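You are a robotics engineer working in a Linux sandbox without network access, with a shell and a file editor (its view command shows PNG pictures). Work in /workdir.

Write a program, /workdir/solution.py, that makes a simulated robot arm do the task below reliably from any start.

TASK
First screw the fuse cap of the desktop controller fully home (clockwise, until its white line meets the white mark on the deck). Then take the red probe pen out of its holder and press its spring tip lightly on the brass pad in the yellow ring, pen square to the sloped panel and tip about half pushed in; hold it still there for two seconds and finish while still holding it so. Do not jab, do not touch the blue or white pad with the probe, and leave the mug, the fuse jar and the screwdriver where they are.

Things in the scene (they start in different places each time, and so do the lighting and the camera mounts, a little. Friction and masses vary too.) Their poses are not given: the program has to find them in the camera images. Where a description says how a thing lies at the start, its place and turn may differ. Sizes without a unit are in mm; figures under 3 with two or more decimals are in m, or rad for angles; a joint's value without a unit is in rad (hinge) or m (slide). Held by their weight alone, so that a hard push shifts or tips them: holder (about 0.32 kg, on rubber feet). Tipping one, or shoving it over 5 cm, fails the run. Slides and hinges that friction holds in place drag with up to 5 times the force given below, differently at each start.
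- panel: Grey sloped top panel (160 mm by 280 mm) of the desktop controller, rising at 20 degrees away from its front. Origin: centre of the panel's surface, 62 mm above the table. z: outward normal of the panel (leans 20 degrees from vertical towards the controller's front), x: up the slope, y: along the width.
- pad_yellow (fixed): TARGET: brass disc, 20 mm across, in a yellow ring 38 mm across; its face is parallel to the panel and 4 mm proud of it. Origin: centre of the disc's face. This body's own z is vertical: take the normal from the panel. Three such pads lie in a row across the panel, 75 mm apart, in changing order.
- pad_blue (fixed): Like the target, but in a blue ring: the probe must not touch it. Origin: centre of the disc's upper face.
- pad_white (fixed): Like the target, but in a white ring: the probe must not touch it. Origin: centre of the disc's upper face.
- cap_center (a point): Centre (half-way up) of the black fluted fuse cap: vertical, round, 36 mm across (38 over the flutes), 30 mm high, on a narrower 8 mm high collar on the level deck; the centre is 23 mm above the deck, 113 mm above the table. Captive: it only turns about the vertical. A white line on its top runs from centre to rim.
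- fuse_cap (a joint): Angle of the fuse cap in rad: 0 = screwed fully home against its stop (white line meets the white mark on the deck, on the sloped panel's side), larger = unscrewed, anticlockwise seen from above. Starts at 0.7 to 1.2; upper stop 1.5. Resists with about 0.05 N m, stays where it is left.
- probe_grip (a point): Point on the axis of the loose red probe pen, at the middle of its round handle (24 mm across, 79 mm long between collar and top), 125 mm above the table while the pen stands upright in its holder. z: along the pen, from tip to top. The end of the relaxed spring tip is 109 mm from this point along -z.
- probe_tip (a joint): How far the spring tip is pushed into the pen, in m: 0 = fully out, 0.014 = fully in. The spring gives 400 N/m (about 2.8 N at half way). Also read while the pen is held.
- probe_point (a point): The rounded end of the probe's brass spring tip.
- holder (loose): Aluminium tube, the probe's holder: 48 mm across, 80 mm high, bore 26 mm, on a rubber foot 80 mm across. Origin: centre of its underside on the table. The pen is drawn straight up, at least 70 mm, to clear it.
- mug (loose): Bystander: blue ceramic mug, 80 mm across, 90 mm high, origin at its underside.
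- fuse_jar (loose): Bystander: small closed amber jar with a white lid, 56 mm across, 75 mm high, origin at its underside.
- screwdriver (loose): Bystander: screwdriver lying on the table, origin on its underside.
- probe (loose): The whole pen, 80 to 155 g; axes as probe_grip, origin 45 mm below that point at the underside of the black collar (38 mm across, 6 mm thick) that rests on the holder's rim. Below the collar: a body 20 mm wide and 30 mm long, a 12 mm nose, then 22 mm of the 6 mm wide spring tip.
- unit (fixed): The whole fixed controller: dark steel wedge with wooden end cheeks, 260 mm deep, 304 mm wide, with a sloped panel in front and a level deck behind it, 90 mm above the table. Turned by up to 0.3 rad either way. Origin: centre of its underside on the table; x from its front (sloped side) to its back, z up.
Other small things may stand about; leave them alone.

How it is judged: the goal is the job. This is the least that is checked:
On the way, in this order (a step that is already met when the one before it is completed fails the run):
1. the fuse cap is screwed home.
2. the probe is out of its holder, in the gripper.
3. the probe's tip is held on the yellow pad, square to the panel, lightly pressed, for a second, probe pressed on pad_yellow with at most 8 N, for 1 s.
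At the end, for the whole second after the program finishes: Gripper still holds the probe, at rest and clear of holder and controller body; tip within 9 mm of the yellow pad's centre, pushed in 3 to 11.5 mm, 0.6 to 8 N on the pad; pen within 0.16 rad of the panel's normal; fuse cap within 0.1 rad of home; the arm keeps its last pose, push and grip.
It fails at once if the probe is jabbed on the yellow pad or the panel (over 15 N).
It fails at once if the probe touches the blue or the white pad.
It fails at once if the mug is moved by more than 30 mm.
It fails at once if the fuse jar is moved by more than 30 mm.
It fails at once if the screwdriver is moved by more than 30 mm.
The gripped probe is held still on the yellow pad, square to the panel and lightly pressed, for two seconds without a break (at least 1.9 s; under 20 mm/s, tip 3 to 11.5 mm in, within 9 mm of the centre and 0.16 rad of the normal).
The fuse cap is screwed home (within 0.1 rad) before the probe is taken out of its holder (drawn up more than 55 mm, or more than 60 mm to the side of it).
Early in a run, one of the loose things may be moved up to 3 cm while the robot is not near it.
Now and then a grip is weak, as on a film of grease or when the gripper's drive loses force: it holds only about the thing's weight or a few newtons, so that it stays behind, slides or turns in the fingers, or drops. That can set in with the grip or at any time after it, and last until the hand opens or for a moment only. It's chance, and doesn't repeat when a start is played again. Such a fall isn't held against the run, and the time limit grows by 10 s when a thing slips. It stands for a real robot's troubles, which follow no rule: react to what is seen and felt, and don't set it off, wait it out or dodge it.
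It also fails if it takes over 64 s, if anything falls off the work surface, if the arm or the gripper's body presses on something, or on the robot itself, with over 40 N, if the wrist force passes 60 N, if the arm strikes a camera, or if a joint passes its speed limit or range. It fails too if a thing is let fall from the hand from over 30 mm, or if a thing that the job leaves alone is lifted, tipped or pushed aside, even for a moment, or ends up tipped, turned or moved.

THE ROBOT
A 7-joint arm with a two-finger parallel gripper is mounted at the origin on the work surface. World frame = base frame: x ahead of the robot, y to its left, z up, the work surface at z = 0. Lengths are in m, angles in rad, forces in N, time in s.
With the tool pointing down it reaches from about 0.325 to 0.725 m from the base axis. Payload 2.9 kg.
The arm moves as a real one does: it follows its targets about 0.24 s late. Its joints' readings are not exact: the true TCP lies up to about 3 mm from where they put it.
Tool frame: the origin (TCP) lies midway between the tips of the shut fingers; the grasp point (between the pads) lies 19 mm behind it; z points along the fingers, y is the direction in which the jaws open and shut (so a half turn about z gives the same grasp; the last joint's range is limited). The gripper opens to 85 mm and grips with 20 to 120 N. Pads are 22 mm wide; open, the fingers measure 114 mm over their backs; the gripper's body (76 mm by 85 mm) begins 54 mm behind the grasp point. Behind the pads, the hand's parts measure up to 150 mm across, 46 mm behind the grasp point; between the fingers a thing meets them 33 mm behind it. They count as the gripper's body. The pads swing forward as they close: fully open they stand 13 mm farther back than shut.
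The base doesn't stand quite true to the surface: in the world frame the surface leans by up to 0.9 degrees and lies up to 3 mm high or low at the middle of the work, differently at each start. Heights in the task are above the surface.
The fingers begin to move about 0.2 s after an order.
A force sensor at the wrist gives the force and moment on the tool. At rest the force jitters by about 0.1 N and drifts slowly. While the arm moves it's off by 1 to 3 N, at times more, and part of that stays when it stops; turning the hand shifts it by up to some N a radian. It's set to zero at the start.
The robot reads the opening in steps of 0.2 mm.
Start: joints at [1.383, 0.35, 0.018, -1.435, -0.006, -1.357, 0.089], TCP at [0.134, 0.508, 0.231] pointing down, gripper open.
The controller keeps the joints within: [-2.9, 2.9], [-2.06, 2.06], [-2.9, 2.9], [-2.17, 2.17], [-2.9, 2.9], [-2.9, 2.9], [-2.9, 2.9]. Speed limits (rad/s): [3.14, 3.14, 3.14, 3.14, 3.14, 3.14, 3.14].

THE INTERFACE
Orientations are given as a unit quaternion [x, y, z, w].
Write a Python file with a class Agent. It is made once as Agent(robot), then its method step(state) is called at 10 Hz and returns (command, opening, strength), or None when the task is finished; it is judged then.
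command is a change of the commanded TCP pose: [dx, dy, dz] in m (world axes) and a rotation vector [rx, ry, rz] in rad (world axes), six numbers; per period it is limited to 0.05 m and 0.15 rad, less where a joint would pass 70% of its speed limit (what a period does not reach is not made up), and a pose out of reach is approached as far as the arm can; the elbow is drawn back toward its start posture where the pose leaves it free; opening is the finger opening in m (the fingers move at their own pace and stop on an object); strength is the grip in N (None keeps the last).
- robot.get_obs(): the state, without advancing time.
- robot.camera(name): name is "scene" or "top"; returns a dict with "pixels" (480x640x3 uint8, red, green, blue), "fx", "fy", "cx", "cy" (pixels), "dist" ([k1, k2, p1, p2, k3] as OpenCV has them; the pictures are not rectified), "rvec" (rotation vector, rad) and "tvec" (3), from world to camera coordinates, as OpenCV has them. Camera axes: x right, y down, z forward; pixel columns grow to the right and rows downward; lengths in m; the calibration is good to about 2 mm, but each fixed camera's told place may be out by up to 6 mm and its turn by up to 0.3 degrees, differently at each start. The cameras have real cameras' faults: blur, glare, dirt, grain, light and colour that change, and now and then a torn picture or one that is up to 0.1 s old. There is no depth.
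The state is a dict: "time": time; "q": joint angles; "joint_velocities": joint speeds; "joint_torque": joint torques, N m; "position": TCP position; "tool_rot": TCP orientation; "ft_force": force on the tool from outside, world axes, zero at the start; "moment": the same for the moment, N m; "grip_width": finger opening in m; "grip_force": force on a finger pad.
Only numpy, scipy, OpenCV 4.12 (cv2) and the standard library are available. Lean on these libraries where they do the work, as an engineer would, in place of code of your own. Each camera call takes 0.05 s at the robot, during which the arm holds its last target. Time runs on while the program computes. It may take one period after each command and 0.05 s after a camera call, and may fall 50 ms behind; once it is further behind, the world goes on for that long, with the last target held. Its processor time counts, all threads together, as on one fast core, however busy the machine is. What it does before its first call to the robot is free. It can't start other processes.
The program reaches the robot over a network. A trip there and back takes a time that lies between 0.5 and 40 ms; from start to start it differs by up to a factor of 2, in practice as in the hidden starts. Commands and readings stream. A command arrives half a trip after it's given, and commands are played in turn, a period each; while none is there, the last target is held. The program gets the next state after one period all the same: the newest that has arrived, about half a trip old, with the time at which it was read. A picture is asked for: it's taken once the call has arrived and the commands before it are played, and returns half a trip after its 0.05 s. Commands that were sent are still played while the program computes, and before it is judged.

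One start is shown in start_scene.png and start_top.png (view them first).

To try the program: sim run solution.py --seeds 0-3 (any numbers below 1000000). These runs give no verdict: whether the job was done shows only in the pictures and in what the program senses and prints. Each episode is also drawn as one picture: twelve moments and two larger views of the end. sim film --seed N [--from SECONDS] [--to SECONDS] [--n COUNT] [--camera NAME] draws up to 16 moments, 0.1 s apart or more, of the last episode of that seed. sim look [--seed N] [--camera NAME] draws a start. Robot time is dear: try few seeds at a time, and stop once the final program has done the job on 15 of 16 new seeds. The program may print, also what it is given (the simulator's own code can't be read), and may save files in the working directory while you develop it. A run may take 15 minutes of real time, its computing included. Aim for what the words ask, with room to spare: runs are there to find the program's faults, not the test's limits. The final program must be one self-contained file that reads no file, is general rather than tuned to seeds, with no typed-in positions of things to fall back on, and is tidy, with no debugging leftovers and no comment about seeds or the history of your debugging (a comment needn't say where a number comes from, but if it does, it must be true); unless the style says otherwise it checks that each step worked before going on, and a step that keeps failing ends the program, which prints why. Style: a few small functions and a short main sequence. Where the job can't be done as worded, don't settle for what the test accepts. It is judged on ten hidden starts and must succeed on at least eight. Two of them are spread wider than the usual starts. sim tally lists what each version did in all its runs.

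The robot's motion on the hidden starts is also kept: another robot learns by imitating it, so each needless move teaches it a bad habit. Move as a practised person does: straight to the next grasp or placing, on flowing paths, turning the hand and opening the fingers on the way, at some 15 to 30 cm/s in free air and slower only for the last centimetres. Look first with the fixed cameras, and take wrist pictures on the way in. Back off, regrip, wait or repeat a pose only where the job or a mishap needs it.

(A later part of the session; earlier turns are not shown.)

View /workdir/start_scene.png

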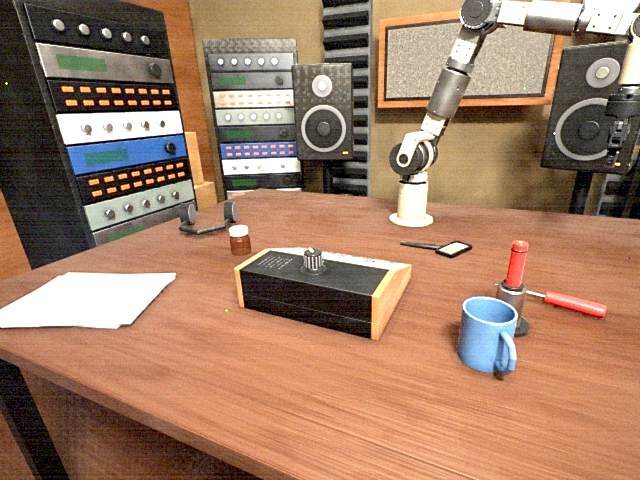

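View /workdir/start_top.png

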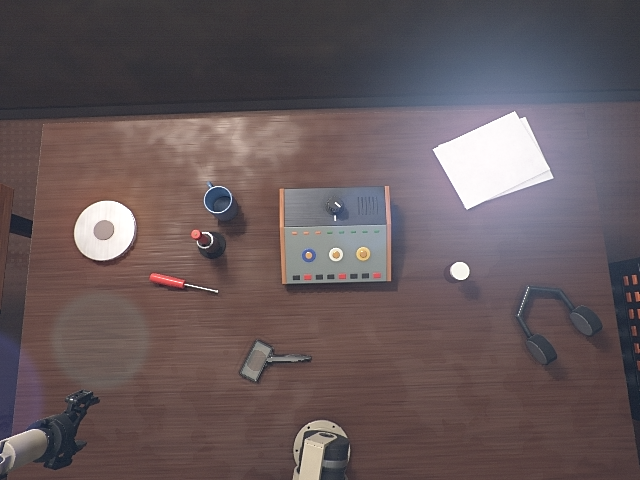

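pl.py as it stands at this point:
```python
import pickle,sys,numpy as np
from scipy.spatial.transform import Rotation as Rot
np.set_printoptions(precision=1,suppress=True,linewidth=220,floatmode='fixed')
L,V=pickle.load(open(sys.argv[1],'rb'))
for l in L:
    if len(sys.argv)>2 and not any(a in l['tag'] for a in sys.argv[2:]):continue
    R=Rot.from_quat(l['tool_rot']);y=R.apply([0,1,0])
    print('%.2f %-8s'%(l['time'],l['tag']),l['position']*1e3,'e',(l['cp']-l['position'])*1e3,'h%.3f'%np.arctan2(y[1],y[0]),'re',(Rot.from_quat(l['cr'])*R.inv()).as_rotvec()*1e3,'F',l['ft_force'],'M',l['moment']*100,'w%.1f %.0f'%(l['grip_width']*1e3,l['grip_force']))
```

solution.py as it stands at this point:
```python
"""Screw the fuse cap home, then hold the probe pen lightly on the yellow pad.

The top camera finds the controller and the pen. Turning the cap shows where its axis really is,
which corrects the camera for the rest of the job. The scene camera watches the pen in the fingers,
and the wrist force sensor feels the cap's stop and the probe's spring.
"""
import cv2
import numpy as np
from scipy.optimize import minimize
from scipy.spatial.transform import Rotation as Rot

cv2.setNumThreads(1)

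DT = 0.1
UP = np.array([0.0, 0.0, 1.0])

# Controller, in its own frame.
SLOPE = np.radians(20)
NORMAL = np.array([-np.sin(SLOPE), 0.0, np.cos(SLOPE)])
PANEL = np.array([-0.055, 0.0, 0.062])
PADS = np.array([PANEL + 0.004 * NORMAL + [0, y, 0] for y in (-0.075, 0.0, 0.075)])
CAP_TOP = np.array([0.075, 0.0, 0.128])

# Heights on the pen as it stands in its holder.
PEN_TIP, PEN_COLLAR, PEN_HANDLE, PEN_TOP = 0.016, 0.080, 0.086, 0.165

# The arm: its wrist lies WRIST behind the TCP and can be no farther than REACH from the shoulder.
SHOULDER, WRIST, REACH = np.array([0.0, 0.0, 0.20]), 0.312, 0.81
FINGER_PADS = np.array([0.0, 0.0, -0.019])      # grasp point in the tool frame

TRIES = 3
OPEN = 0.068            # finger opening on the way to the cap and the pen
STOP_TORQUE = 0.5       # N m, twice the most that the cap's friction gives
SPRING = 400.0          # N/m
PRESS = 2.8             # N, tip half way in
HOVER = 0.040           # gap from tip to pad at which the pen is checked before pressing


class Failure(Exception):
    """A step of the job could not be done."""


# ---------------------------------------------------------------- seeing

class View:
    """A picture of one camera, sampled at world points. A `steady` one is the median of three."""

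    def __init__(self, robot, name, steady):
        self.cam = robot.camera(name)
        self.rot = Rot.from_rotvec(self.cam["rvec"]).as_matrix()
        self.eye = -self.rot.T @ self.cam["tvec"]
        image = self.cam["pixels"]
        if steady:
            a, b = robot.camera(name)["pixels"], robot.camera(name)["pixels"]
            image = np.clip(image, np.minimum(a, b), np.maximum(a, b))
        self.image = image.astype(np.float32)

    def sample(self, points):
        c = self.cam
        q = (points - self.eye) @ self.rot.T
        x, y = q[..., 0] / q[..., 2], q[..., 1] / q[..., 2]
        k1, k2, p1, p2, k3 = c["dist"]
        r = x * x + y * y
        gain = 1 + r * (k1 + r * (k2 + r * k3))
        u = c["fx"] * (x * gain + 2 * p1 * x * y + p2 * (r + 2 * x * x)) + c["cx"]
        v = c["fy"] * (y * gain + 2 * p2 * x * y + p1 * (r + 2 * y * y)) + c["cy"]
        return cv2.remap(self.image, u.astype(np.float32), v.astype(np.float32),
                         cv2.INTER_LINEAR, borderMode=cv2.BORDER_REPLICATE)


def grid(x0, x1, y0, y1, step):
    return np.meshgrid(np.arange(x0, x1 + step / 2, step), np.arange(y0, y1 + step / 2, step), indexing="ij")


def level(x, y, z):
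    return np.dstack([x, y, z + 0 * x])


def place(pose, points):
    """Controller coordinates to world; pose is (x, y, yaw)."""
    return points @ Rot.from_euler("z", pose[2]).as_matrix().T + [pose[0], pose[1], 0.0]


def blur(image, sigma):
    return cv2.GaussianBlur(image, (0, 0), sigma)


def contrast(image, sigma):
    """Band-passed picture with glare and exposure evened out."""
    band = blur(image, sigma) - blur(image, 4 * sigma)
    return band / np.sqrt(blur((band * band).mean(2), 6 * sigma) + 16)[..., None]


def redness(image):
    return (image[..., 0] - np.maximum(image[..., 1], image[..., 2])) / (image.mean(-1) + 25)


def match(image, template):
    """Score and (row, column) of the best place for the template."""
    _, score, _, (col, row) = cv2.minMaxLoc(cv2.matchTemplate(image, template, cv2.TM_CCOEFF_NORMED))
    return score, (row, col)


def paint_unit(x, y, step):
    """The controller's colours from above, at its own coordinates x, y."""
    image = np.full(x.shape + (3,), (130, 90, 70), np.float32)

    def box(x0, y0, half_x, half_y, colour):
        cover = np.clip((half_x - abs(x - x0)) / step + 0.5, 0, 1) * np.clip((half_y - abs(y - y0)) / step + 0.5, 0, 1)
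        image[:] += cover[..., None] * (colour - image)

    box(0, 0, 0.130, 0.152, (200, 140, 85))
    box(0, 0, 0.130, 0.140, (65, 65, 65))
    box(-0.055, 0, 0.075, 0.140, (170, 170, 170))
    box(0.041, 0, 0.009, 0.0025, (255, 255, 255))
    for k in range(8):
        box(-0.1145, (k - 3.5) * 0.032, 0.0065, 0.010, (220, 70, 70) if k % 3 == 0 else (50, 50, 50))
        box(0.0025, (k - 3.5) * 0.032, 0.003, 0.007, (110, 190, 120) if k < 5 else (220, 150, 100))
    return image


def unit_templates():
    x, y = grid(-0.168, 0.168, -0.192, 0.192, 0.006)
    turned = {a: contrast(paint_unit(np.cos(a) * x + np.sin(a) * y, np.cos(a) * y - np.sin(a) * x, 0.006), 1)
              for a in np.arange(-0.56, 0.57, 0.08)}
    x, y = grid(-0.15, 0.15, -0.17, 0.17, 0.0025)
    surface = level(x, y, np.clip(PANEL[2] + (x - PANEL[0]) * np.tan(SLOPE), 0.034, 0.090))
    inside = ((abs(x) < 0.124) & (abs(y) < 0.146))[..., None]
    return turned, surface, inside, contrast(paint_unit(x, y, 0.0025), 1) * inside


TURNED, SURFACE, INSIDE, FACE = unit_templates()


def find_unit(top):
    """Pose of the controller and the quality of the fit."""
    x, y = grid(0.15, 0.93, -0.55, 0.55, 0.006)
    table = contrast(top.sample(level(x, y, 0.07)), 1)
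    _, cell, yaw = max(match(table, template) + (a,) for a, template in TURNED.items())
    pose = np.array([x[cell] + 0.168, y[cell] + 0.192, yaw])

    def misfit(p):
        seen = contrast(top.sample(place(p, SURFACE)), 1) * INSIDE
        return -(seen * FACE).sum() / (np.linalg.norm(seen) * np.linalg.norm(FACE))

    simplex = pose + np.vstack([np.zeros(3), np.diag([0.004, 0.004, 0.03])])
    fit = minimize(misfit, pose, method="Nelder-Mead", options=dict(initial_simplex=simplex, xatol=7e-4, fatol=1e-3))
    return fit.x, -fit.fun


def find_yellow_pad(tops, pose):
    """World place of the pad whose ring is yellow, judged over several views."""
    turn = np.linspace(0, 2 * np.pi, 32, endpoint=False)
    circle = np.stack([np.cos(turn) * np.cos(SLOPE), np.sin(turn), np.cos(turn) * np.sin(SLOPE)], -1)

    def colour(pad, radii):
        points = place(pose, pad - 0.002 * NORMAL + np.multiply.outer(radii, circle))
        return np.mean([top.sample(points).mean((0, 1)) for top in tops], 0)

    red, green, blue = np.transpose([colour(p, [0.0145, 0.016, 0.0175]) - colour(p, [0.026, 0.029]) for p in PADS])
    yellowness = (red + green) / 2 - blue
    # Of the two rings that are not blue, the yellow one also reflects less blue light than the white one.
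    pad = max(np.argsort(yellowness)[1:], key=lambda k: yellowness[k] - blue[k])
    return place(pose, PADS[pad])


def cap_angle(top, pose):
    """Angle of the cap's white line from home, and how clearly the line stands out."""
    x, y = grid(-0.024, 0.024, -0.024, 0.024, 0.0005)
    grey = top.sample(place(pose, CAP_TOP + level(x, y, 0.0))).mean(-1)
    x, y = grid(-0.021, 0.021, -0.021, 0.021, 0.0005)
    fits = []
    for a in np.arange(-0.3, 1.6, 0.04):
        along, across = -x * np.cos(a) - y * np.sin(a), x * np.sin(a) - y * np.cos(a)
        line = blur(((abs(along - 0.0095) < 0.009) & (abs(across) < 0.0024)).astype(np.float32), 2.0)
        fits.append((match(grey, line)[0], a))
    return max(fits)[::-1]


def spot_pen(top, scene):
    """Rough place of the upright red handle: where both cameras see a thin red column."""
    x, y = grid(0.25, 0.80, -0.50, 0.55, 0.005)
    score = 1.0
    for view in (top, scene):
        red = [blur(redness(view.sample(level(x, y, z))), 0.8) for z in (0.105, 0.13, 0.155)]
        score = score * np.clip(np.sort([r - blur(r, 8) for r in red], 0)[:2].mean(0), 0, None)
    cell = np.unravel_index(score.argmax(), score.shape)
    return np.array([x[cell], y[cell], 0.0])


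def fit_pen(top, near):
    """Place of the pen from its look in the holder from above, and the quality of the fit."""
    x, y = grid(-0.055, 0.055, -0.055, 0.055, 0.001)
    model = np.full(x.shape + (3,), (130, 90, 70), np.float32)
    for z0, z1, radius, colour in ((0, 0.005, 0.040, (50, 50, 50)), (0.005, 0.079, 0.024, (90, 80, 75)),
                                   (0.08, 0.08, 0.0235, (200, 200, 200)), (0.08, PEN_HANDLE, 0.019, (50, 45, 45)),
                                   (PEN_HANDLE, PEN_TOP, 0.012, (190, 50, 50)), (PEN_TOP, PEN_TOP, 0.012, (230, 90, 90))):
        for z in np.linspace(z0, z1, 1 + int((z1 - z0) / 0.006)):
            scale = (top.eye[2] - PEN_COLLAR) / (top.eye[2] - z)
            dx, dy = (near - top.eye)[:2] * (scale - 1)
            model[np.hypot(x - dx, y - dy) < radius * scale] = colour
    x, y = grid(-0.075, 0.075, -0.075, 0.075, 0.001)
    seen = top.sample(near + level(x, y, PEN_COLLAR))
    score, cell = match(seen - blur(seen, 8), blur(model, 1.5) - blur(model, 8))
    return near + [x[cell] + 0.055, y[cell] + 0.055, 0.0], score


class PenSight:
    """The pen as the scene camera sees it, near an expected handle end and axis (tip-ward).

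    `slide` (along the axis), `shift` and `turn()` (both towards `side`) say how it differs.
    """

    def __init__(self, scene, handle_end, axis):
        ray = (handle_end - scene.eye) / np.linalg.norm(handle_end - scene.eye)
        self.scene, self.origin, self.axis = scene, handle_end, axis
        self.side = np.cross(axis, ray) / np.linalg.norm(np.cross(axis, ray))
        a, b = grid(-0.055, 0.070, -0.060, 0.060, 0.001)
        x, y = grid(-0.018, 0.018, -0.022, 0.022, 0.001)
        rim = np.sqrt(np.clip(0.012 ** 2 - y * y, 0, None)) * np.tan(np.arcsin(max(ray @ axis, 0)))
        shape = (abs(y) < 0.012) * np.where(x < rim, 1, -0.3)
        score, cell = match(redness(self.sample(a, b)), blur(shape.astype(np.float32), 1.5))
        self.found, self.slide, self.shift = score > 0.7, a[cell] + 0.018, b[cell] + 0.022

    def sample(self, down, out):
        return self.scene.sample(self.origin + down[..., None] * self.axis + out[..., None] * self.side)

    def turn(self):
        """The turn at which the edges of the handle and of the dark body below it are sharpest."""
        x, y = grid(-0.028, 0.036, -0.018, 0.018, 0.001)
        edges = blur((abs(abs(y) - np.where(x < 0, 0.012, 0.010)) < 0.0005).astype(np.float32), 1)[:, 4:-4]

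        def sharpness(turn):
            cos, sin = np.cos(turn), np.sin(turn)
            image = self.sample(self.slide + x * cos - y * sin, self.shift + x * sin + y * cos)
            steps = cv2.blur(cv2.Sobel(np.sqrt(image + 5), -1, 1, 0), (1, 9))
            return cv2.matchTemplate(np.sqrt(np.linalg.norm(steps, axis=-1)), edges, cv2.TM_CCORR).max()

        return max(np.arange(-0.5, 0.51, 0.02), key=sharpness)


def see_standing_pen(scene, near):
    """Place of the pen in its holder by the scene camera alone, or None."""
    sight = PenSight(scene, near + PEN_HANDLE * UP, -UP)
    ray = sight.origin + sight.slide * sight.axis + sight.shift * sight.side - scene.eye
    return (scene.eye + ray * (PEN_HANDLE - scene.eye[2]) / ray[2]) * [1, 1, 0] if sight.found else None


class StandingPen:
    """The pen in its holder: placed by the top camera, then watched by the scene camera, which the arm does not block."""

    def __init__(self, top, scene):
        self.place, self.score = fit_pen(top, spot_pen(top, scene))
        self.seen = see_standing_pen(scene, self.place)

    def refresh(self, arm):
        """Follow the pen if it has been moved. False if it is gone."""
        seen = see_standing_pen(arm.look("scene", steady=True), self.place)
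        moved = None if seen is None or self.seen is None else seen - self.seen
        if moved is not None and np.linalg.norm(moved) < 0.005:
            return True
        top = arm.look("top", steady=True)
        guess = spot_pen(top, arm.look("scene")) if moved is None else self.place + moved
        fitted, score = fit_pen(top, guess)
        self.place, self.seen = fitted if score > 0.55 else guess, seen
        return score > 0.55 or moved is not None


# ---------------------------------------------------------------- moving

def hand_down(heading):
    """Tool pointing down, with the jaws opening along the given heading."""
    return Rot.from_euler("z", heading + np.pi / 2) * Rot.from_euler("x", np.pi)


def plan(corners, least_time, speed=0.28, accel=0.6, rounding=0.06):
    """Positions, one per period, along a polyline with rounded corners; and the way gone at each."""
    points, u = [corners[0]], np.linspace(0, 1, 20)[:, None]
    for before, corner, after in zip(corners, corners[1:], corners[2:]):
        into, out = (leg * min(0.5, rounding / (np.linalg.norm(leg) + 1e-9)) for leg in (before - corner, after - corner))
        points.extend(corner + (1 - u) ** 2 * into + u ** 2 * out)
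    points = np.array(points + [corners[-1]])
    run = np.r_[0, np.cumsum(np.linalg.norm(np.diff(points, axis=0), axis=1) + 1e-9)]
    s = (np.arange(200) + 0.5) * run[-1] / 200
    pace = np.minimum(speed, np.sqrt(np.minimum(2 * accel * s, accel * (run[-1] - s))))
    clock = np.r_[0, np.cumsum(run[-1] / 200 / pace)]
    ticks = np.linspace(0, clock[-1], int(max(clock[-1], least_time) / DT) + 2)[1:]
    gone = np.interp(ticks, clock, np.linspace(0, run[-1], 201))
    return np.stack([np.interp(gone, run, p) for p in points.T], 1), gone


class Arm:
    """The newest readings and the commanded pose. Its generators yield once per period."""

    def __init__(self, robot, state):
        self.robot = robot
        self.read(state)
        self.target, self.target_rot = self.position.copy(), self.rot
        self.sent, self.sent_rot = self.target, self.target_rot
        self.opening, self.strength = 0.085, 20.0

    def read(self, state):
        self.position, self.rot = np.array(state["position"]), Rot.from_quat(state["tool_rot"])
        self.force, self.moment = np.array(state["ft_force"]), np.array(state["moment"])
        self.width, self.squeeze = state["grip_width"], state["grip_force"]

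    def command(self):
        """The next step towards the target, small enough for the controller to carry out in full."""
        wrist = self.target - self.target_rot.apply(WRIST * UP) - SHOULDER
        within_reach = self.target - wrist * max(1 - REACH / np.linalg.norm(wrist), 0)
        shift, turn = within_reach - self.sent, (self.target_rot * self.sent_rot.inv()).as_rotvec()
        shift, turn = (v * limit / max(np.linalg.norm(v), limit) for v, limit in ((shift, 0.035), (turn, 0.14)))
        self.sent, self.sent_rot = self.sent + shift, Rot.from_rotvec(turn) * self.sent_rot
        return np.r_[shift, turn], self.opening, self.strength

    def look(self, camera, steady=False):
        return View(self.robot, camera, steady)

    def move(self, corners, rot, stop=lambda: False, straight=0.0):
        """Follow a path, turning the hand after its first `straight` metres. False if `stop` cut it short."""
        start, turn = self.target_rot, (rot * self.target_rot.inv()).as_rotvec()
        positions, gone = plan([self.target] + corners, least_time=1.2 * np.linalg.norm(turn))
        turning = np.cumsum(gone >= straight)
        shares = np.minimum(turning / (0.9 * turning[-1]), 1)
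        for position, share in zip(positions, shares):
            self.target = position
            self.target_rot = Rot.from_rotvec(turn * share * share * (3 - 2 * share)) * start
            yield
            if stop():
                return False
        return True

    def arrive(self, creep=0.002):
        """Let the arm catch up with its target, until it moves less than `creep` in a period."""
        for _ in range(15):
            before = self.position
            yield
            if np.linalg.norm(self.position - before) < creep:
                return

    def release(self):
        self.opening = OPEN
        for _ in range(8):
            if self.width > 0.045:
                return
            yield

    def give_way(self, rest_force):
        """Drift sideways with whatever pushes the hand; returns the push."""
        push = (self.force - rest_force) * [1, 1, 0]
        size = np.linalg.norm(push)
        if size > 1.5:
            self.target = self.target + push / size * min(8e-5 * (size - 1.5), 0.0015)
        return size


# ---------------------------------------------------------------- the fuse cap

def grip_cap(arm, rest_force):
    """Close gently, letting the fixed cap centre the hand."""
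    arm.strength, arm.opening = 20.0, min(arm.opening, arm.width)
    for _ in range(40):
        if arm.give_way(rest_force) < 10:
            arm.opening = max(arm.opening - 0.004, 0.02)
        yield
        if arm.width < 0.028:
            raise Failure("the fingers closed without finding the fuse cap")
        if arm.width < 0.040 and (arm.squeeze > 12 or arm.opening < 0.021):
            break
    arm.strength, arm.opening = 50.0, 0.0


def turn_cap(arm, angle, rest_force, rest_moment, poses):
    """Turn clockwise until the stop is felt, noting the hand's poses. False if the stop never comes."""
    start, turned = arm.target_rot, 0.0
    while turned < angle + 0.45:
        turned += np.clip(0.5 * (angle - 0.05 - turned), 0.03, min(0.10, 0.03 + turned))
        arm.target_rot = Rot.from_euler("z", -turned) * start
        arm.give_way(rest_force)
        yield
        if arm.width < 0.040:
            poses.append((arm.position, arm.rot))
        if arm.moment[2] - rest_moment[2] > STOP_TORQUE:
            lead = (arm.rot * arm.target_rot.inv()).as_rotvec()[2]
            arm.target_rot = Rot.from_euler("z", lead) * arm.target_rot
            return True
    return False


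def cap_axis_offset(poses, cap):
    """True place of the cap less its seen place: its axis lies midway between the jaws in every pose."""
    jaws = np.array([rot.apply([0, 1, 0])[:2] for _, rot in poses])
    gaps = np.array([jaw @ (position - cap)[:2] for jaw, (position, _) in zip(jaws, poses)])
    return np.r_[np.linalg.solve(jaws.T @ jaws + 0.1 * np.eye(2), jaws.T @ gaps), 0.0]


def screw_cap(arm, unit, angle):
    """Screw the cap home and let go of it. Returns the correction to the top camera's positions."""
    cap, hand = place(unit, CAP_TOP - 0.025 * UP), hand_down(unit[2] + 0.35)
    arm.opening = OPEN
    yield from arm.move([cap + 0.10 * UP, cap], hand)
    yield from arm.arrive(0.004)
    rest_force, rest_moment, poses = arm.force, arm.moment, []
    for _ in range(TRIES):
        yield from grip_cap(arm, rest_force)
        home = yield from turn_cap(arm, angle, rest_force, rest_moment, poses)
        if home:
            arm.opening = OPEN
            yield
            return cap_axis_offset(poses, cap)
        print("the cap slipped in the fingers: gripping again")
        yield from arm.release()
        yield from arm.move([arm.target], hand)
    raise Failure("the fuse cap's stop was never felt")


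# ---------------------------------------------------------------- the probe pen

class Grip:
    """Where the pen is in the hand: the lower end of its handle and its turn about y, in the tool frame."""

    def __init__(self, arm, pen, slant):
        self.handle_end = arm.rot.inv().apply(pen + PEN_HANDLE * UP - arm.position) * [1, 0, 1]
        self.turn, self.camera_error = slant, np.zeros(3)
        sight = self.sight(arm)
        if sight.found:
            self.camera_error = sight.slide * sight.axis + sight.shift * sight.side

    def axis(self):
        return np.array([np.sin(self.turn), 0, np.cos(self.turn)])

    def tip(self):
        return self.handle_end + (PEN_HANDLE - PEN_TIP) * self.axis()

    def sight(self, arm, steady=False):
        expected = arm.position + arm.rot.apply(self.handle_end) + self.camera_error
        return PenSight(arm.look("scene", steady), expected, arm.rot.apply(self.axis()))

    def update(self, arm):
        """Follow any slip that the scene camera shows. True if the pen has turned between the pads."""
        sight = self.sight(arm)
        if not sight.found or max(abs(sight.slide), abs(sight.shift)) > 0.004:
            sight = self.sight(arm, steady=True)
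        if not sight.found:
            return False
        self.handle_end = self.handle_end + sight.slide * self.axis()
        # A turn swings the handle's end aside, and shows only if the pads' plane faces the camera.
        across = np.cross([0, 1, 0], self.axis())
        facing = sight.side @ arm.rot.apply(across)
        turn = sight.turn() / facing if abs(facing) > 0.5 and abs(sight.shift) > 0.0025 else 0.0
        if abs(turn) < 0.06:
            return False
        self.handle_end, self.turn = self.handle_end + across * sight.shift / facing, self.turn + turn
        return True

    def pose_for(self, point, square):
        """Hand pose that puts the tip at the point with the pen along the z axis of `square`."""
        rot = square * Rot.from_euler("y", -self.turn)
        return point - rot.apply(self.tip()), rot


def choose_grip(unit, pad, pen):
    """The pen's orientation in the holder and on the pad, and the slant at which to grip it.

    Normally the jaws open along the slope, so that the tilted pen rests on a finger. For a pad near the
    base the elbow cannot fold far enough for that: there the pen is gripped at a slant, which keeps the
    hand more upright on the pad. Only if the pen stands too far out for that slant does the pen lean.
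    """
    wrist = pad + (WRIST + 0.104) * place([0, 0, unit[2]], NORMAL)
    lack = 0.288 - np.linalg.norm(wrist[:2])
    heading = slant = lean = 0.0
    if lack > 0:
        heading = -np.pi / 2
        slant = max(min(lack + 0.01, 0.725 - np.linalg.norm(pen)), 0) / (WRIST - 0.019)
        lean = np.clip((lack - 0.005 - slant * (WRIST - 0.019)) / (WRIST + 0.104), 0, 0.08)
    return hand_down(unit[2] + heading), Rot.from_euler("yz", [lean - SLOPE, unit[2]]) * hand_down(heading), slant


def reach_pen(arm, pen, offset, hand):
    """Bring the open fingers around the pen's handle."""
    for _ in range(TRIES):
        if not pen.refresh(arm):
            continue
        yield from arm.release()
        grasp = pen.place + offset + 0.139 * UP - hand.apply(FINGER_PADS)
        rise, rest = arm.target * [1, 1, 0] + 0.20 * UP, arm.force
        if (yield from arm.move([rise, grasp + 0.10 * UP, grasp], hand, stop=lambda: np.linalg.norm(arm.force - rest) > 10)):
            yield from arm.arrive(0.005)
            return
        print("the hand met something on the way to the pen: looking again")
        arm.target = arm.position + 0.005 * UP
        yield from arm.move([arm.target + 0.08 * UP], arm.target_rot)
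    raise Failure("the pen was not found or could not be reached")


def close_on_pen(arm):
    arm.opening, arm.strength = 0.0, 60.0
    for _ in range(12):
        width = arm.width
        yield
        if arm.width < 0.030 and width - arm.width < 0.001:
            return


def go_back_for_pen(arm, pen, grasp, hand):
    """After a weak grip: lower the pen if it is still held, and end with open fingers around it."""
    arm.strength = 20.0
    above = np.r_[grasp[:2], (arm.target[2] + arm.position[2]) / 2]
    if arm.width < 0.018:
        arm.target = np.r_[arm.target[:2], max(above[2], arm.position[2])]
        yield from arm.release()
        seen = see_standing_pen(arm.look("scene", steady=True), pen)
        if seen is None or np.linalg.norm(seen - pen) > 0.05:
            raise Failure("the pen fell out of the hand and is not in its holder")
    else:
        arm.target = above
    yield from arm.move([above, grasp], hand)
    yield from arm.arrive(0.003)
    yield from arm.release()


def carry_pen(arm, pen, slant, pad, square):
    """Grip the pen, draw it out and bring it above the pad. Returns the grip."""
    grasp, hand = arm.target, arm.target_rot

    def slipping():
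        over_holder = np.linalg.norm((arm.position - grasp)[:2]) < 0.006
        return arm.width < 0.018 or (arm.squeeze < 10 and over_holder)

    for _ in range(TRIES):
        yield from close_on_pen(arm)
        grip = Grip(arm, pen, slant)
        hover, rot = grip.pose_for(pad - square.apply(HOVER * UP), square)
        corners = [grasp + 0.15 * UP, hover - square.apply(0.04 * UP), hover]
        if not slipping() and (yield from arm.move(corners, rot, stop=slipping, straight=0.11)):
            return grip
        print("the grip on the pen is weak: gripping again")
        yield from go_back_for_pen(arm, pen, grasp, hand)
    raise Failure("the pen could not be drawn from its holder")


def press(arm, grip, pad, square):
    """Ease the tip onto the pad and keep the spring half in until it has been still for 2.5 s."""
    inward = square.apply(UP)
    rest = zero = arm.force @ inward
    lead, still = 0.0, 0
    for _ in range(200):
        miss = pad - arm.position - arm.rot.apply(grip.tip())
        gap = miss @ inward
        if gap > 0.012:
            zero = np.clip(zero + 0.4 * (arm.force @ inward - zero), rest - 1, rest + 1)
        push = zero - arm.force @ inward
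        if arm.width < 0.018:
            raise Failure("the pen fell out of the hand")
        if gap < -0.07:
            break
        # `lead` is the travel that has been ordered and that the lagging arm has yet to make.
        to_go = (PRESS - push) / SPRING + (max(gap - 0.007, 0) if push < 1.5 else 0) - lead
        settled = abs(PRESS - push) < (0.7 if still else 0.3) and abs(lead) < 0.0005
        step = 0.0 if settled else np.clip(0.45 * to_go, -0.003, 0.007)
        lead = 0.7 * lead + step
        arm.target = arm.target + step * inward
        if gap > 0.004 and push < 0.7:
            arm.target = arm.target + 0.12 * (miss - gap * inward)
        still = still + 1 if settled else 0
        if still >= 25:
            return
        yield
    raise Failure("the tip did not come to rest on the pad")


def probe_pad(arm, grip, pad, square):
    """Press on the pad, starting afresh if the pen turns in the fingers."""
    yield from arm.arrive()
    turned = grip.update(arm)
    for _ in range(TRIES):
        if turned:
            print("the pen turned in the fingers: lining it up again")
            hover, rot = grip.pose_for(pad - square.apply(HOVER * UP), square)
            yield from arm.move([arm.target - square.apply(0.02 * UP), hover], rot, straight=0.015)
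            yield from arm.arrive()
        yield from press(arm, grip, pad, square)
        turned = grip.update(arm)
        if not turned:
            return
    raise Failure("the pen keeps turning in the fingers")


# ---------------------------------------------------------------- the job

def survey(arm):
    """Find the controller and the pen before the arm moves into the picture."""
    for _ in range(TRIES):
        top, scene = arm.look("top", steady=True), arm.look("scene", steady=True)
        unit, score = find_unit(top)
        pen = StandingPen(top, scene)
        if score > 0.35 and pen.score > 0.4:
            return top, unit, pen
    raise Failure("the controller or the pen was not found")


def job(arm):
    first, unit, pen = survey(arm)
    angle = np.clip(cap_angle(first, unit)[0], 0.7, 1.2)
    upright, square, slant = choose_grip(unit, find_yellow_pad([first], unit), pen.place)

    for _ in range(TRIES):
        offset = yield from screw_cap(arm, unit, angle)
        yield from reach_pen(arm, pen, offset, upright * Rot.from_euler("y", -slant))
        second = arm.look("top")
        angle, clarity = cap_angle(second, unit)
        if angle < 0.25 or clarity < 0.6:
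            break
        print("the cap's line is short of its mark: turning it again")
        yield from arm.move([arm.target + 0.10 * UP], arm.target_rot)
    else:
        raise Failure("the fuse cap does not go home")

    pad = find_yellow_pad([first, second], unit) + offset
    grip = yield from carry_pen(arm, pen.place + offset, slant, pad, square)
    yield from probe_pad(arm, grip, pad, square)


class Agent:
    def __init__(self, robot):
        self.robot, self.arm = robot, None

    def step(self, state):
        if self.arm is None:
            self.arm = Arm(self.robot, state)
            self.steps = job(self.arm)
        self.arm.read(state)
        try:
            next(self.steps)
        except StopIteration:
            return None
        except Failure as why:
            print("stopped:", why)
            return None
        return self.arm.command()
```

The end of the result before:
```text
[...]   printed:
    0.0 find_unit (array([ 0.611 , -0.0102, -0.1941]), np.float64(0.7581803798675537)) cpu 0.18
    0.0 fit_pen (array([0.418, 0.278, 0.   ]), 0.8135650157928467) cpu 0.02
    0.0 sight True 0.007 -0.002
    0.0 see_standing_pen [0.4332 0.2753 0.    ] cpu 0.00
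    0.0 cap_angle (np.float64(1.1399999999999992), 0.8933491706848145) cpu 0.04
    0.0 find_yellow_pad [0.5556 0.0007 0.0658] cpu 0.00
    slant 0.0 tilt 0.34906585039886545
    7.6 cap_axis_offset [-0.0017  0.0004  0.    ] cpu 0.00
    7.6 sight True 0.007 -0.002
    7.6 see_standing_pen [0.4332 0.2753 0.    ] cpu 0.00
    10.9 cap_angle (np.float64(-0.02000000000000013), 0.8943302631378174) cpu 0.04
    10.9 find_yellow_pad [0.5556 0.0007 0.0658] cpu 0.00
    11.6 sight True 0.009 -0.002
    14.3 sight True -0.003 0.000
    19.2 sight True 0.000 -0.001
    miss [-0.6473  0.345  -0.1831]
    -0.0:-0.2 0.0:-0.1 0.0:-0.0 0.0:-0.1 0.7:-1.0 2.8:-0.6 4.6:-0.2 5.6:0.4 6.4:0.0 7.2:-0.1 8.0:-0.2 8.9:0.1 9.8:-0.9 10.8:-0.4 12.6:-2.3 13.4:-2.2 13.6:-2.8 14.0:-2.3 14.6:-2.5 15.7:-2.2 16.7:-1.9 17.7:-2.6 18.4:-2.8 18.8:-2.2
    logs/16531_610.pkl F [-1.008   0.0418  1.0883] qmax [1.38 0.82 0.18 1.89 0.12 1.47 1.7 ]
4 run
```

```bash
cd /workdir; cat > emA.py <<'E'

_E={'n':0,'f':0}
_tc=turn_cap
def turn_cap(arm,*a):
    _E['n']+=1;g=_tc(arm,*a);k=0
    while True:
        try: next(g)
        except StopIteration as e: return e.value
        k+=1
        if _E['n']==1 and k==5: arm.opening=.05
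        yield
_rd=Arm.read
def read(s,st):
    _rd(s,st)
    if .02<s.width<.026 and s.position[2]>.155 and _E['f']<3: _E['f']+=1;s.squeeze=3
Arm.read=read
E
cat > emC.py <<'E'

_cp=close_on_pen;_G=Grip;_E={}
def close_on_pen(arm):
    yield from _cp(arm)
    g=_G(arm,_E['pen'],0.);_E['g']=g;p,r=arm.target,arm.target_rot
    arm.opening=.04
    for _ in range(4): yield
    r2=r*Rot.from_euler('y',-.2);c=p+r.apply(FINGER_PADS)+.018*UP
    yield from arm.move([c-r2.apply(FINGER_PADS)],r2);yield from arm.arrive(.001)
    yield from _cp(arm)
    yield from arm.move([arm.target+.09*UP],r2)
def Grip(*a): return _E['g']
_ca=carry_pen
def carry_pen(arm,pen,*a):
    _E['pen']=pen
    return (yield from _ca(arm,pen,*a))
E
cat > emD.py <<'E'

_cg2=choose_grip
def choose_grip(unit,pad,pen):
    return _cg2(unit,pad*[.385/np.linalg.norm(pad[:2])]*1,pen)
_sv=survey
def survey(arm):
    t,u,p=_sv(arm);p.place=p.place+[.02,-.02,0];p.seen=p.seen+[.02,-.02,0];return t,u,p
E
rm logs/*; for k in A C D; do cat solution.py hook.py em$k.py edge.py > dev$k.py; done
sim run devA.py --seeds 13; sim run devC.py --seeds 14; sim run devD.py --seeds 15
```

```text
seed 13: stopped at 18.83 s: the force at the wrist passed 60 N (18.83 s, 0.05 s of it while the program computed)
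  peaks (forces smoothed over 0.04 s; joint_speed as a share of its limit): {'wrist_N': 60.31, 'joint_speed': 0.38}
  printed:
    0.0 find_unit (array([ 0.5422, -0.0407, -0.1429]), np.float64(0.7745447754859924)) cpu 0.27
    0.0 fit_pen (array([0.435, 0.242, 0.   ]), 0.7894076108932495) cpu 0.02
    0.0 sight True -0.004 -0.003
    0.0 see_standing_pen [0.4254 0.2391 0.    ] cpu 0.00
    0.0 cap_angle (np.float64(1.1399999999999992), 0.909701406955719) cpu 0.04
    0.0 find_yellow_pad [ 0.4864 -0.0326  0.0658] cpu 0.00
    slant 0.0 tilt 0.3490658503988658
    the cap slipped in the fingers: gripping again
    13.6 cap_axis_offset [-0.0046 -0.0005  0.    ] cpu 0.00
    13.6 sight True -0.004 -0.003
    13.6 see_standing_pen [0.4254 0.2391 0.    ] cpu 0.00
    16.5 cap_angle (np.float64(0.01999999999999985), 0.9054327011108398) cpu 0.05
    16.5 find_yellow_pad [ 0.4864 -0.0326  0.0658] cpu 0.00
    17.3 sight True -0.002 -0.003
    the grip on the pen is weak: gripping again
seed 13 drawn, picture: /workdir/pics/film_34_13.png
1 run
seed 14: ran (26.73 s, 0.05 s of it while the program computed)
  peaks (forces smoothed over 0.04 s; joint_speed as a share of its limit): {'wrist_N': 25.73, 'joint_speed': 0.36}
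  printed:
    0.0 find_unit (array([ 0.6321, -0.0691,  0.2111]), np.float64(0.5589651465415955)) cpu 0.22
    0.0 fit_pen (array([0.536, 0.185, 0.   ]), 0.8219704627990723) cpu 0.02
    0.0 sight True 0.005 -0.004
    0.0 see_standing_pen [0.5463 0.1817 0.    ] cpu 0.00
    0.0 cap_angle (np.float64(1.1799999999999993), 0.7010313272476196) cpu 0.04
    0.0 find_yellow_pad [ 0.5613 -0.0076  0.0658] cpu 0.00
    slant 0.0 tilt 0.34906585039886545
    7.7 cap_axis_offset [ 0.002  -0.0013  0.    ] cpu 0.00
    7.7 sight True 0.005 -0.004
    7.7 see_standing_pen [0.5463 0.1817 0.    ] cpu 0.00
    10.5 cap_angle (np.float64(-0.02000000000000013), 0.6351518034934998) cpu 0.05
    10.5 find_yellow_pad [ 0.5613 -0.0076  0.0658] cpu 0.00
    11.3 sight True 0.002 -0.003
    16.3 sight True 0.019 0.016
    16.3 sight True 0.021 0.016
    the pen turned in the fingers: lining it up again
    22.7 sight True -0.003 0.003
    miss [-0.6615 -0.0569 -5.9487]
    0.1:0.2 0.5:0.4 1.3:0.8 2.2:0.3 2.8:0.6 3.5:0.4 4.3:0.5 5.2:-0.2 6.1:0.2 6.9:0.5 7.8:0.6 8.8:0.1 10.1:-3.5 11.4:-2.5 12.0:-2.1 12.3:-1.8 12.9:-1.8 13.6:-1.9 14.7:-2.2 15.8:-2.5 16.8:-2.2 17.7:-2.7 18.4:-2.4 18.8:-2.6
    logs/16666_632.pkl F [-0.6435 -0.0676  0.6802] qmax [1.38 0.89 0.17 1.92 0.26 1.53 2.13]
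seed 14 drawn, picture: /workdir/pics/film_35_14.png
1 run
seed 15: ran (24.01 s, 0.12 s of it while the program computed)
  peaks (forces smoothed over 0.04 s; joint_speed as a share of its limit): {'wrist_N': 22.29, 'joint_speed': 0.35}
  printed:
    0.0 find_unit (array([ 0.5957, -0.0923, -0.2842]), np.float64(0.5491580963134766)) cpu 0.23
    0.0 fit_pen (array([0.465, 0.252, 0.   ]), 0.7659640908241272) cpu 0.02
    0.0 sight True 0.002 -0.004
    0.0 see_standing_pen [0.4693 0.2477 0.    ] cpu 0.00
    0.0 cap_angle (np.float64(0.9399999999999993), 0.734518826007843) cpu 0.04
    0.0 find_yellow_pad [ 0.5626 -0.0045  0.0658] cpu 0.00
    slant 0.15996630101489162 tilt 0.34906585039886645
    7.6 cap_axis_offset [ 0.0021 -0.0001  0.    ] cpu 0.00
    7.6 sight True -0.007 0.015
    7.6 see_standing_pen [0.4698 0.2479 0.    ] cpu 0.00
    7.6 fit_pen (array([0.4655, 0.2522, 0.    ]), 0.6601200699806213) cpu 0.03
    10.9 cap_angle (np.float64(-0.02000000000000013), 0.7304480671882629) cpu 0.06
    10.9 find_yellow_pad [ 0.5626 -0.0045  0.0658] cpu 0.00
    11.7 sight True 0.002 -0.002
    14.2 sight True -0.001 0.001
    20.0 sight True 0.001 0.001
    miss [ 0.4597 -0.0011 -9.8527]
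    0.0:-0.6 0.1:-0.0 0.7:-0.9 1.4:0.1 2.2:-0.1 3.0:0.1 3.9:-0.3 4.8:0.0 5.7:-0.3 6.5:-1.1 7.0:-0.2 8.1:-0.0 9.2:-0.1 10.4:-0.8 12.6:-2.0 13.5:-3.1 13.5:-3.2 13.7:-3.2 14.2:-3.1 15.1:-2.8 16.1:-2.9 17.2:-2.5 18.2:-2.8 18.6:-2.9
    logs/16723_595.pkl F [ 0.0965 -0.0604  0.9382] qmax [1.38 0.82 0.25 1.74 0.13 1.54 1.76]
seed 15 drawn, picture: /workdir/pics/film_36_15.png
1 run
```

```bash
cd /workdir; sim film --seed 13 --from 17.3 --to 18.83 --n 16 --camera scene; python3 - <<'E'
import pickle,glob,cv2,numpy as np
o=[]
for f,(u,v) in zip(sorted(glob.glob('logs/*')),((0,0),(0,0))):
    L,(shots,calls)=pickle.load(open(f,'rb'));S=[(t,c) for n,t,c,_ in shots if n=='scene'];c=S[-5][1]
    pad=[r for n,t,r,a in calls if n=='find_yellow_pad'][-1]
    u,v=cv2.projectPoints(pad[None],c['rvec'],c['tvec'],np.array([[c['fx'],0,c['cx']],[0,c['fy'],c['cy']],[0,0,1]]),c['dist'])[0].ravel().astype(int)
    o.append(cv2.resize(c['pixels'][v-90:v+20,u-45:u+45,::-1],None,fx=6,fy=6,interpolation=cv2.INTER_CUBIC))
cv2.imwrite('pics/z.png',np.hstack(o))
E
```

View /workdir/pics/z.png

```text
picture: /workdir/pics/part_0_13.png
```

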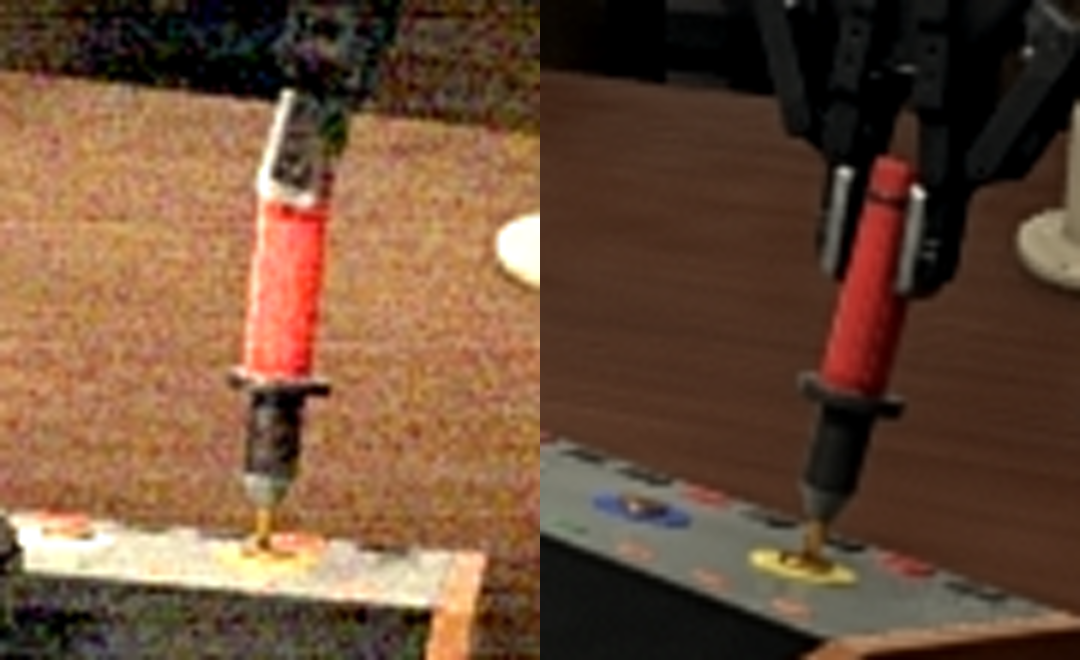

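View /workdir/pics/part_0_13.png

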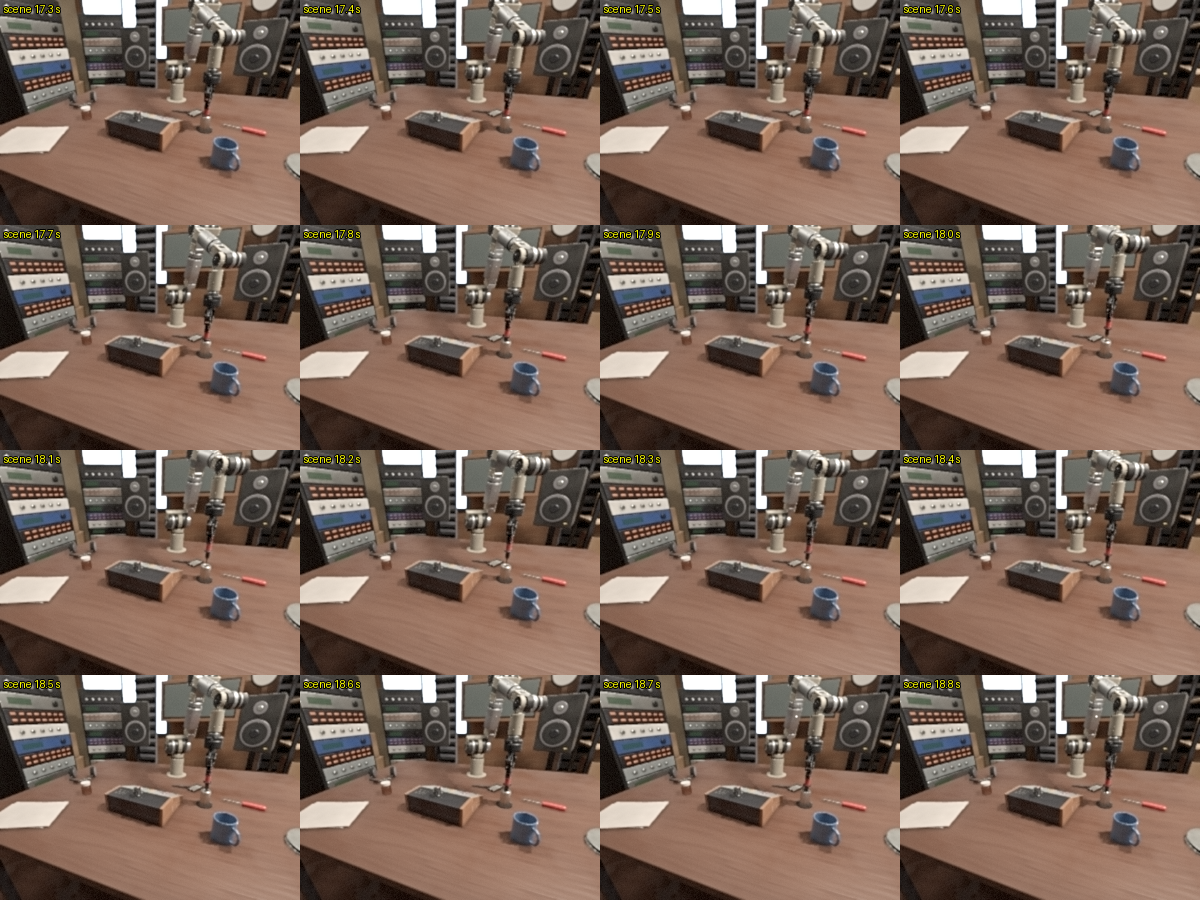

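```bash
cd /workdir; python3 - <<'E'
s=open('solution.py').read()
def rep(a,b):
    global s
    assert s.count(a)==1,a
    s=s.replace(a,b)
def between(a,b,t):
    global s
    i=s.index(a);j=s.index(b,i);s=s[:i]+t+s[j:]
between("def go_back_for_pen","def carry_pen",'''def go_back_for_pen(arm, pen, grasp, hand):
    """After a weak grip: end with open fingers around the pen again, if it is still in its holder."""
    if arm.width > LOST:
        arm.target = grasp
        yield from arm.release()
    else:
        arm.target = np.r_[arm.sent[:2], max(arm.position[2], (arm.sent[2] + arm.position[2]) / 2)]
        yield from arm.release()
        seen = see_standing_pen(arm.look("scene", steady=True), pen)
        if seen is None or np.linalg.norm(seen - pen) > 0.05:
            raise Failure("the pen fell out of the hand and is not in its holder")
        yield from arm.move([np.r_[grasp[:2], arm.target[2]], grasp], hand)
    yield from arm.arrive(0.003)


''')
rep('''        over_holder = np.linalg.norm((arm.position - grasp)[:2]) < 0.006
        return arm.width < 0.018 or (arm.squeeze < 10 and over_holder)
''','''        # Once the pen has risen, opening would drop it: it is then carried on for as long as it stays.
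        return arm.width < LOST or (arm.squeeze < WEAK and arm.target[2] - grasp[2] < 0.04)
''')
rep("        if arm.width < 0.018:","        if arm.width < LOST:")
rep("STOP_TORQUE = 0.5 ",'''LOST = 0.018            # opening below which the pen is no longer between the fingers
WEAK = 10.0             # N on a pad, below which a grip has failed
STOP_TORQUE = 0.5 ''')
rep("def turn_cap(arm, angle, rest_force","def turn_cap(arm, angle, pace, rest_force")
rep("min(0.10, 0.03 + turned)","min(pace * DT, 0.03 + turned)")
rep("False if the stop never comes.","False if the grip slips.")
rep("    while turned < angle + 0.45:","    while turned < angle + 0.45 and (turned < 0.2 or arm.squeeze > WEAK):")
rep('''    for _ in range(TRIES):
        yield from grip_cap(arm, rest_force)
        home = yield from turn_cap(arm, angle, rest_force, rest_moment, poses)
        if home:''','''    for attempt in range(TRIES):
        yield from grip_cap(arm, rest_force)
        pace = 0.5 if attempt else 1.0      # rad/s; after a slip the stop may come at any angle
        if (yield from turn_cap(arm, angle, pace, rest_force, rest_moment, poses)):''')
open('solution.py','w').write(s)
E
sed -i 's/s.position\[2\]>.155 and _E\[.f.\]<3/s.position[2]>.11 and s.target[2]>.14 and _E["f"]<1/' emA.py
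cat > emB.py <<'E'

_rd=Arm.read
def read(s,st):
    _rd(s,st)
    if .02<s.width<.026 and s.position[2]>.25: s.opening=.0237
Arm.read=read
E
cat > emE.py <<'E'

_rd=Arm.read;_E={'n':0}
def read(s,st):
    _rd(s,st)
    if .02<s.width<.026 and .11<s.position[2] and s.target[2]>.16 and _E['n']==0: s.opening=.026;_E['n']=1
    elif _E['n']==1 and s.position[2]>.16: s.opening=0.;_E['n']=2
Arm.read=read
E
rm logs/*; for k in A B E; do cat solution.py hook.py em$k.py > dev$k.py; done
(sim run devA.py --seeds 13; sim run devB.py --seeds 16; sim run devE.py --seeds 17) | grep -v cpu; python3 pl.py $(ls -tr logs/* | sed -n 2p) press | cut -c1-175 | sed 's/re \[[^]]*\]//' | awk 'NR%2'
```

```text
seed 13: ran (25.53 s, 0.1 s of it while the program computed)
  peaks (forces smoothed over 0.04 s; joint_speed as a share of its limit): {'wrist_N': 24.11, 'joint_speed': 0.33}
  printed:
    0.0 sight True -0.004 -0.003
    slant 0.0 tilt 0.3490658503988658
    the cap slipped in the fingers: gripping again
    10.9 sight True -0.004 -0.003
    14.6 sight True -0.002 -0.003
    the grip on the pen is weak: gripping again
    16.3 sight True -0.002 -0.002
    18.9 sight True -0.001 0.001
    24.0 sight True -0.001 0.002
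    logs/16868_542.pkl F [-0.7992  0.1987  0.8372] qmax [1.39 0.68 0.26 2.07 0.12 1.36 1.82]
seed 13 drawn, picture: /workdir/pics/film_37_13.png
1 run
seed 16: ran (20.3 s)
  peaks (forces smoothed over 0.04 s; joint_speed as a share of its limit): {'wrist_N': 16.2, 'joint_speed': 0.29}
  printed:
    0.0 sight True 0.004 0.006
    slant 0.0 tilt 0.3490658503988658
    7.2 sight True 0.004 0.006
    10.8 sight True 0.004 -0.001
    13.6 sight True 0.000 0.002
    18.7 sight True -0.001 0.003
    logs/16918_577.pkl F [-0.279   0.2931  1.3459] qmax [1.38 0.76 0.22 1.97 0.08 1.45 1.87]
seed 16 drawn, picture: /workdir/pics/film_38_16.png
1 run
seed 17: ran (26.2 s, 0.09 s of it while the program computed)
  peaks (forces smoothed over 0.04 s; joint_speed as a share of its limit): {'wrist_N': 25.19, 'joint_speed': 0.3}
  printed:
    0.0 sight True 0.001 -0.007
    slant 0.0 tilt 0.3490658503988658
    7.5 sight True 0.001 -0.006
    11.5 sight True -0.002 -0.002
    the grip on the pen is weak: gripping again
    13.1 sight True -0.001 -0.003
    15.6 sight True -0.002 -0.003
    18.9 sight True 0.000 0.000
    24.6 sight True -0.001 0.000
    logs/16976_548.pkl F [-1.1723  0.1815  1.7475] qmax [1.38 0.74 0.38 1.9  0.23 1.4  2.05]
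seed 17 drawn, picture: /workdir/pics/film_39_17.png
1 run
13.58 probe_p/press [476.6 -35.9 208.6] e [ -0.9   0.5 -11.3] h-0.088  F [ 0.4 -0.2 -1.0] M [ 0.3 32.2  0.3] w23.8 9
13.83 probe_p/press [477.8 -32.7 205.3] e [  1.5  -3.8 -21.5] h-0.082  F [ 0.4 -0.1 -1.1] M [ 4.1 33.1  0.6] w23.8 9
14.03 probe_p/press [480.2 -34.6 195.0] e [  2.6  -2.8 -23.6] h-0.086  F [ 0.3  0.3 -2.1] M [ 1.0 32.8 -0.0] w23.8 9
14.23 probe_p/press [483.3 -37.1 182.7] e [ -0.1  -0.4 -14.0] h-0.089  F [ 0.6  0.5 -1.2] M [ 2.1 32.7  1.1] w23.8 9
14.43 probe_p/press [485.0 -39.4 174.9] e [-1.9  2.4 -7.2] h-0.092  F [ 0.3  0.1 -1.6] M [ 1.7 33.8  0.5] w23.8 9
14.63 probe_p/press [485.5 -40.3 172.0] e [-2.1  4.1 -5.6] h-0.094  F [ 0.0  0.1 -1.3] M [ 4.0 33.3  0.3] w23.8 9
14.83 probe_p/press [485.8 -39.1 170.5] e [-1.7  3.6 -6.3] h-0.093  F [ 0.1  0.1 -1.2] M [ 1.6 33.1  0.1] w23.8 9
15.03 probe_p/press [486.3 -37.1 168.6] e [-1.5  1.5 -6.6] h-0.092  F [-0.1  0.2 -1.3] M [ 2.4 32.5  0.7] w23.8 9
15.23 probe_p/press [487.1 -36.4 166.6] e [-1.7  0.7 -5.9] h-0.091  F [-0.2 -0.1 -0.6] M [-1.9 33.5 -1.1] w23.8 9
15.43 probe_p/press [487.8 -35.9 164.9] e [-2.2  0.3 -4.9] h-0.090  F [-0.4 -0.4 -0.0] M [-5.2 35.1 -2.6] w23.8 9
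15.63 probe_p/press [488.2 -35.6 163.8] e [-2.5 -0.1 -4.0] h-0.089  F [-0.5 -0.3  0.5] M [-9.3 35.1 -4.1] w23.8 9
15.83 probe_p/press [488.4 -35.7 163.2] e [-2.6  0.1 -4.0] h-0.089  F [-0.7  0.1  0.5] M [-0.7 33.8 -0.7] w23.8 9
16.03 probe_p/press [488.6 -36.1 162.8] e [-2.7  0.4 -3.7] h-0.089  F [-0.7  0.3  0.9] M [ 8.7 33.4  2.7] w23.8 9
16.23 probe_p/press [488.7 -36.3 162.4] e [-2.7  0.6 -3.4] h-0.089  F [-0.6  0.4  1.0] M [13.7 32.2  4.5] w23.8 9
16.43 probe_p/press [488.7 -36.3 162.3] e [-2.8  0.6 -3.2] h-0.089  F [-0.5  0.4  1.1] M [12.9 30.9  4.8] w23.8 9
16.63 probe_p/press [488.7 -36.2 162.2] e [-2.8  0.5 -3.2] h-0.089  F [-0.5  0.4  1.1] M [12.2 29.4  4.2] w23.8 9
16.83 probe_p/press [488.7 -36.2 162.1] e [-2.8  0.5 -3.1] h-0.089  F [-0.5  0.3  1.2] M [12.3 27.2  4.1] w23.8 9
17.03 probe_p/press [488.7 -36.2 162.1] e [-2.8  0.5 -3.1] h-0.089  F [-0.4  0.4  1.2] M [12.5 25.0  4.3] w23.8 9
17.23 probe_p/press [488.7 -36.2 162.1] e [-2.8  0.5 -3.0] h-0.089  F [-0.3  0.3  1.2] M [11.8 23.6  4.0] w23.8 9
17.43 probe_p/press [488.7 -36.2 162.0] e [-2.8  0.5 -3.0] h-0.089  F [-0.3  0.4  1.2] M [11.3 20.5  4.5] w23.8 9
17.63 probe_p/press [488.7 -36.2 162.0] e [-2.8  0.5 -3.0] h-0.089  F [-0.2  0.4  1.3] M [11.5 19.3  3.8] w23.8 9
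17.83 probe_p/press [488.7 -36.3 161.9] e [-2.7  0.6 -2.9] h-0.090  F [-0.3  0.4  1.3] M [11.7 20.2  4.4] w23.8 9
18.03 probe_p/press [488.7 -36.3 161.9] e [-2.7  0.6 -2.9] h-0.090  F [-0.2  0.4  1.3] M [11.1 18.9  4.2] w23.8 9
18.23 probe_p/press [488.6 -36.3 161.8] e [-2.7  0.6 -2.8] h-0.090  F [-0.2  0.3  1.2] M [10.9 19.7  3.7] w23.8 9
18.43 probe_p/press [488.6 -36.3 161.8] e [-2.7  0.6 -2.8] h-0.090  F [-0.1  0.4  1.4] M [11.4 18.3  4.2] w23.8 9
18.63 probe_p/press [488.6 -36.3 161.8] e [-2.7  0.6 -2.8] h-0.090  F [-0.1  0.4  1.4] M [10.2 19.9  3.2] w23.8 9
```

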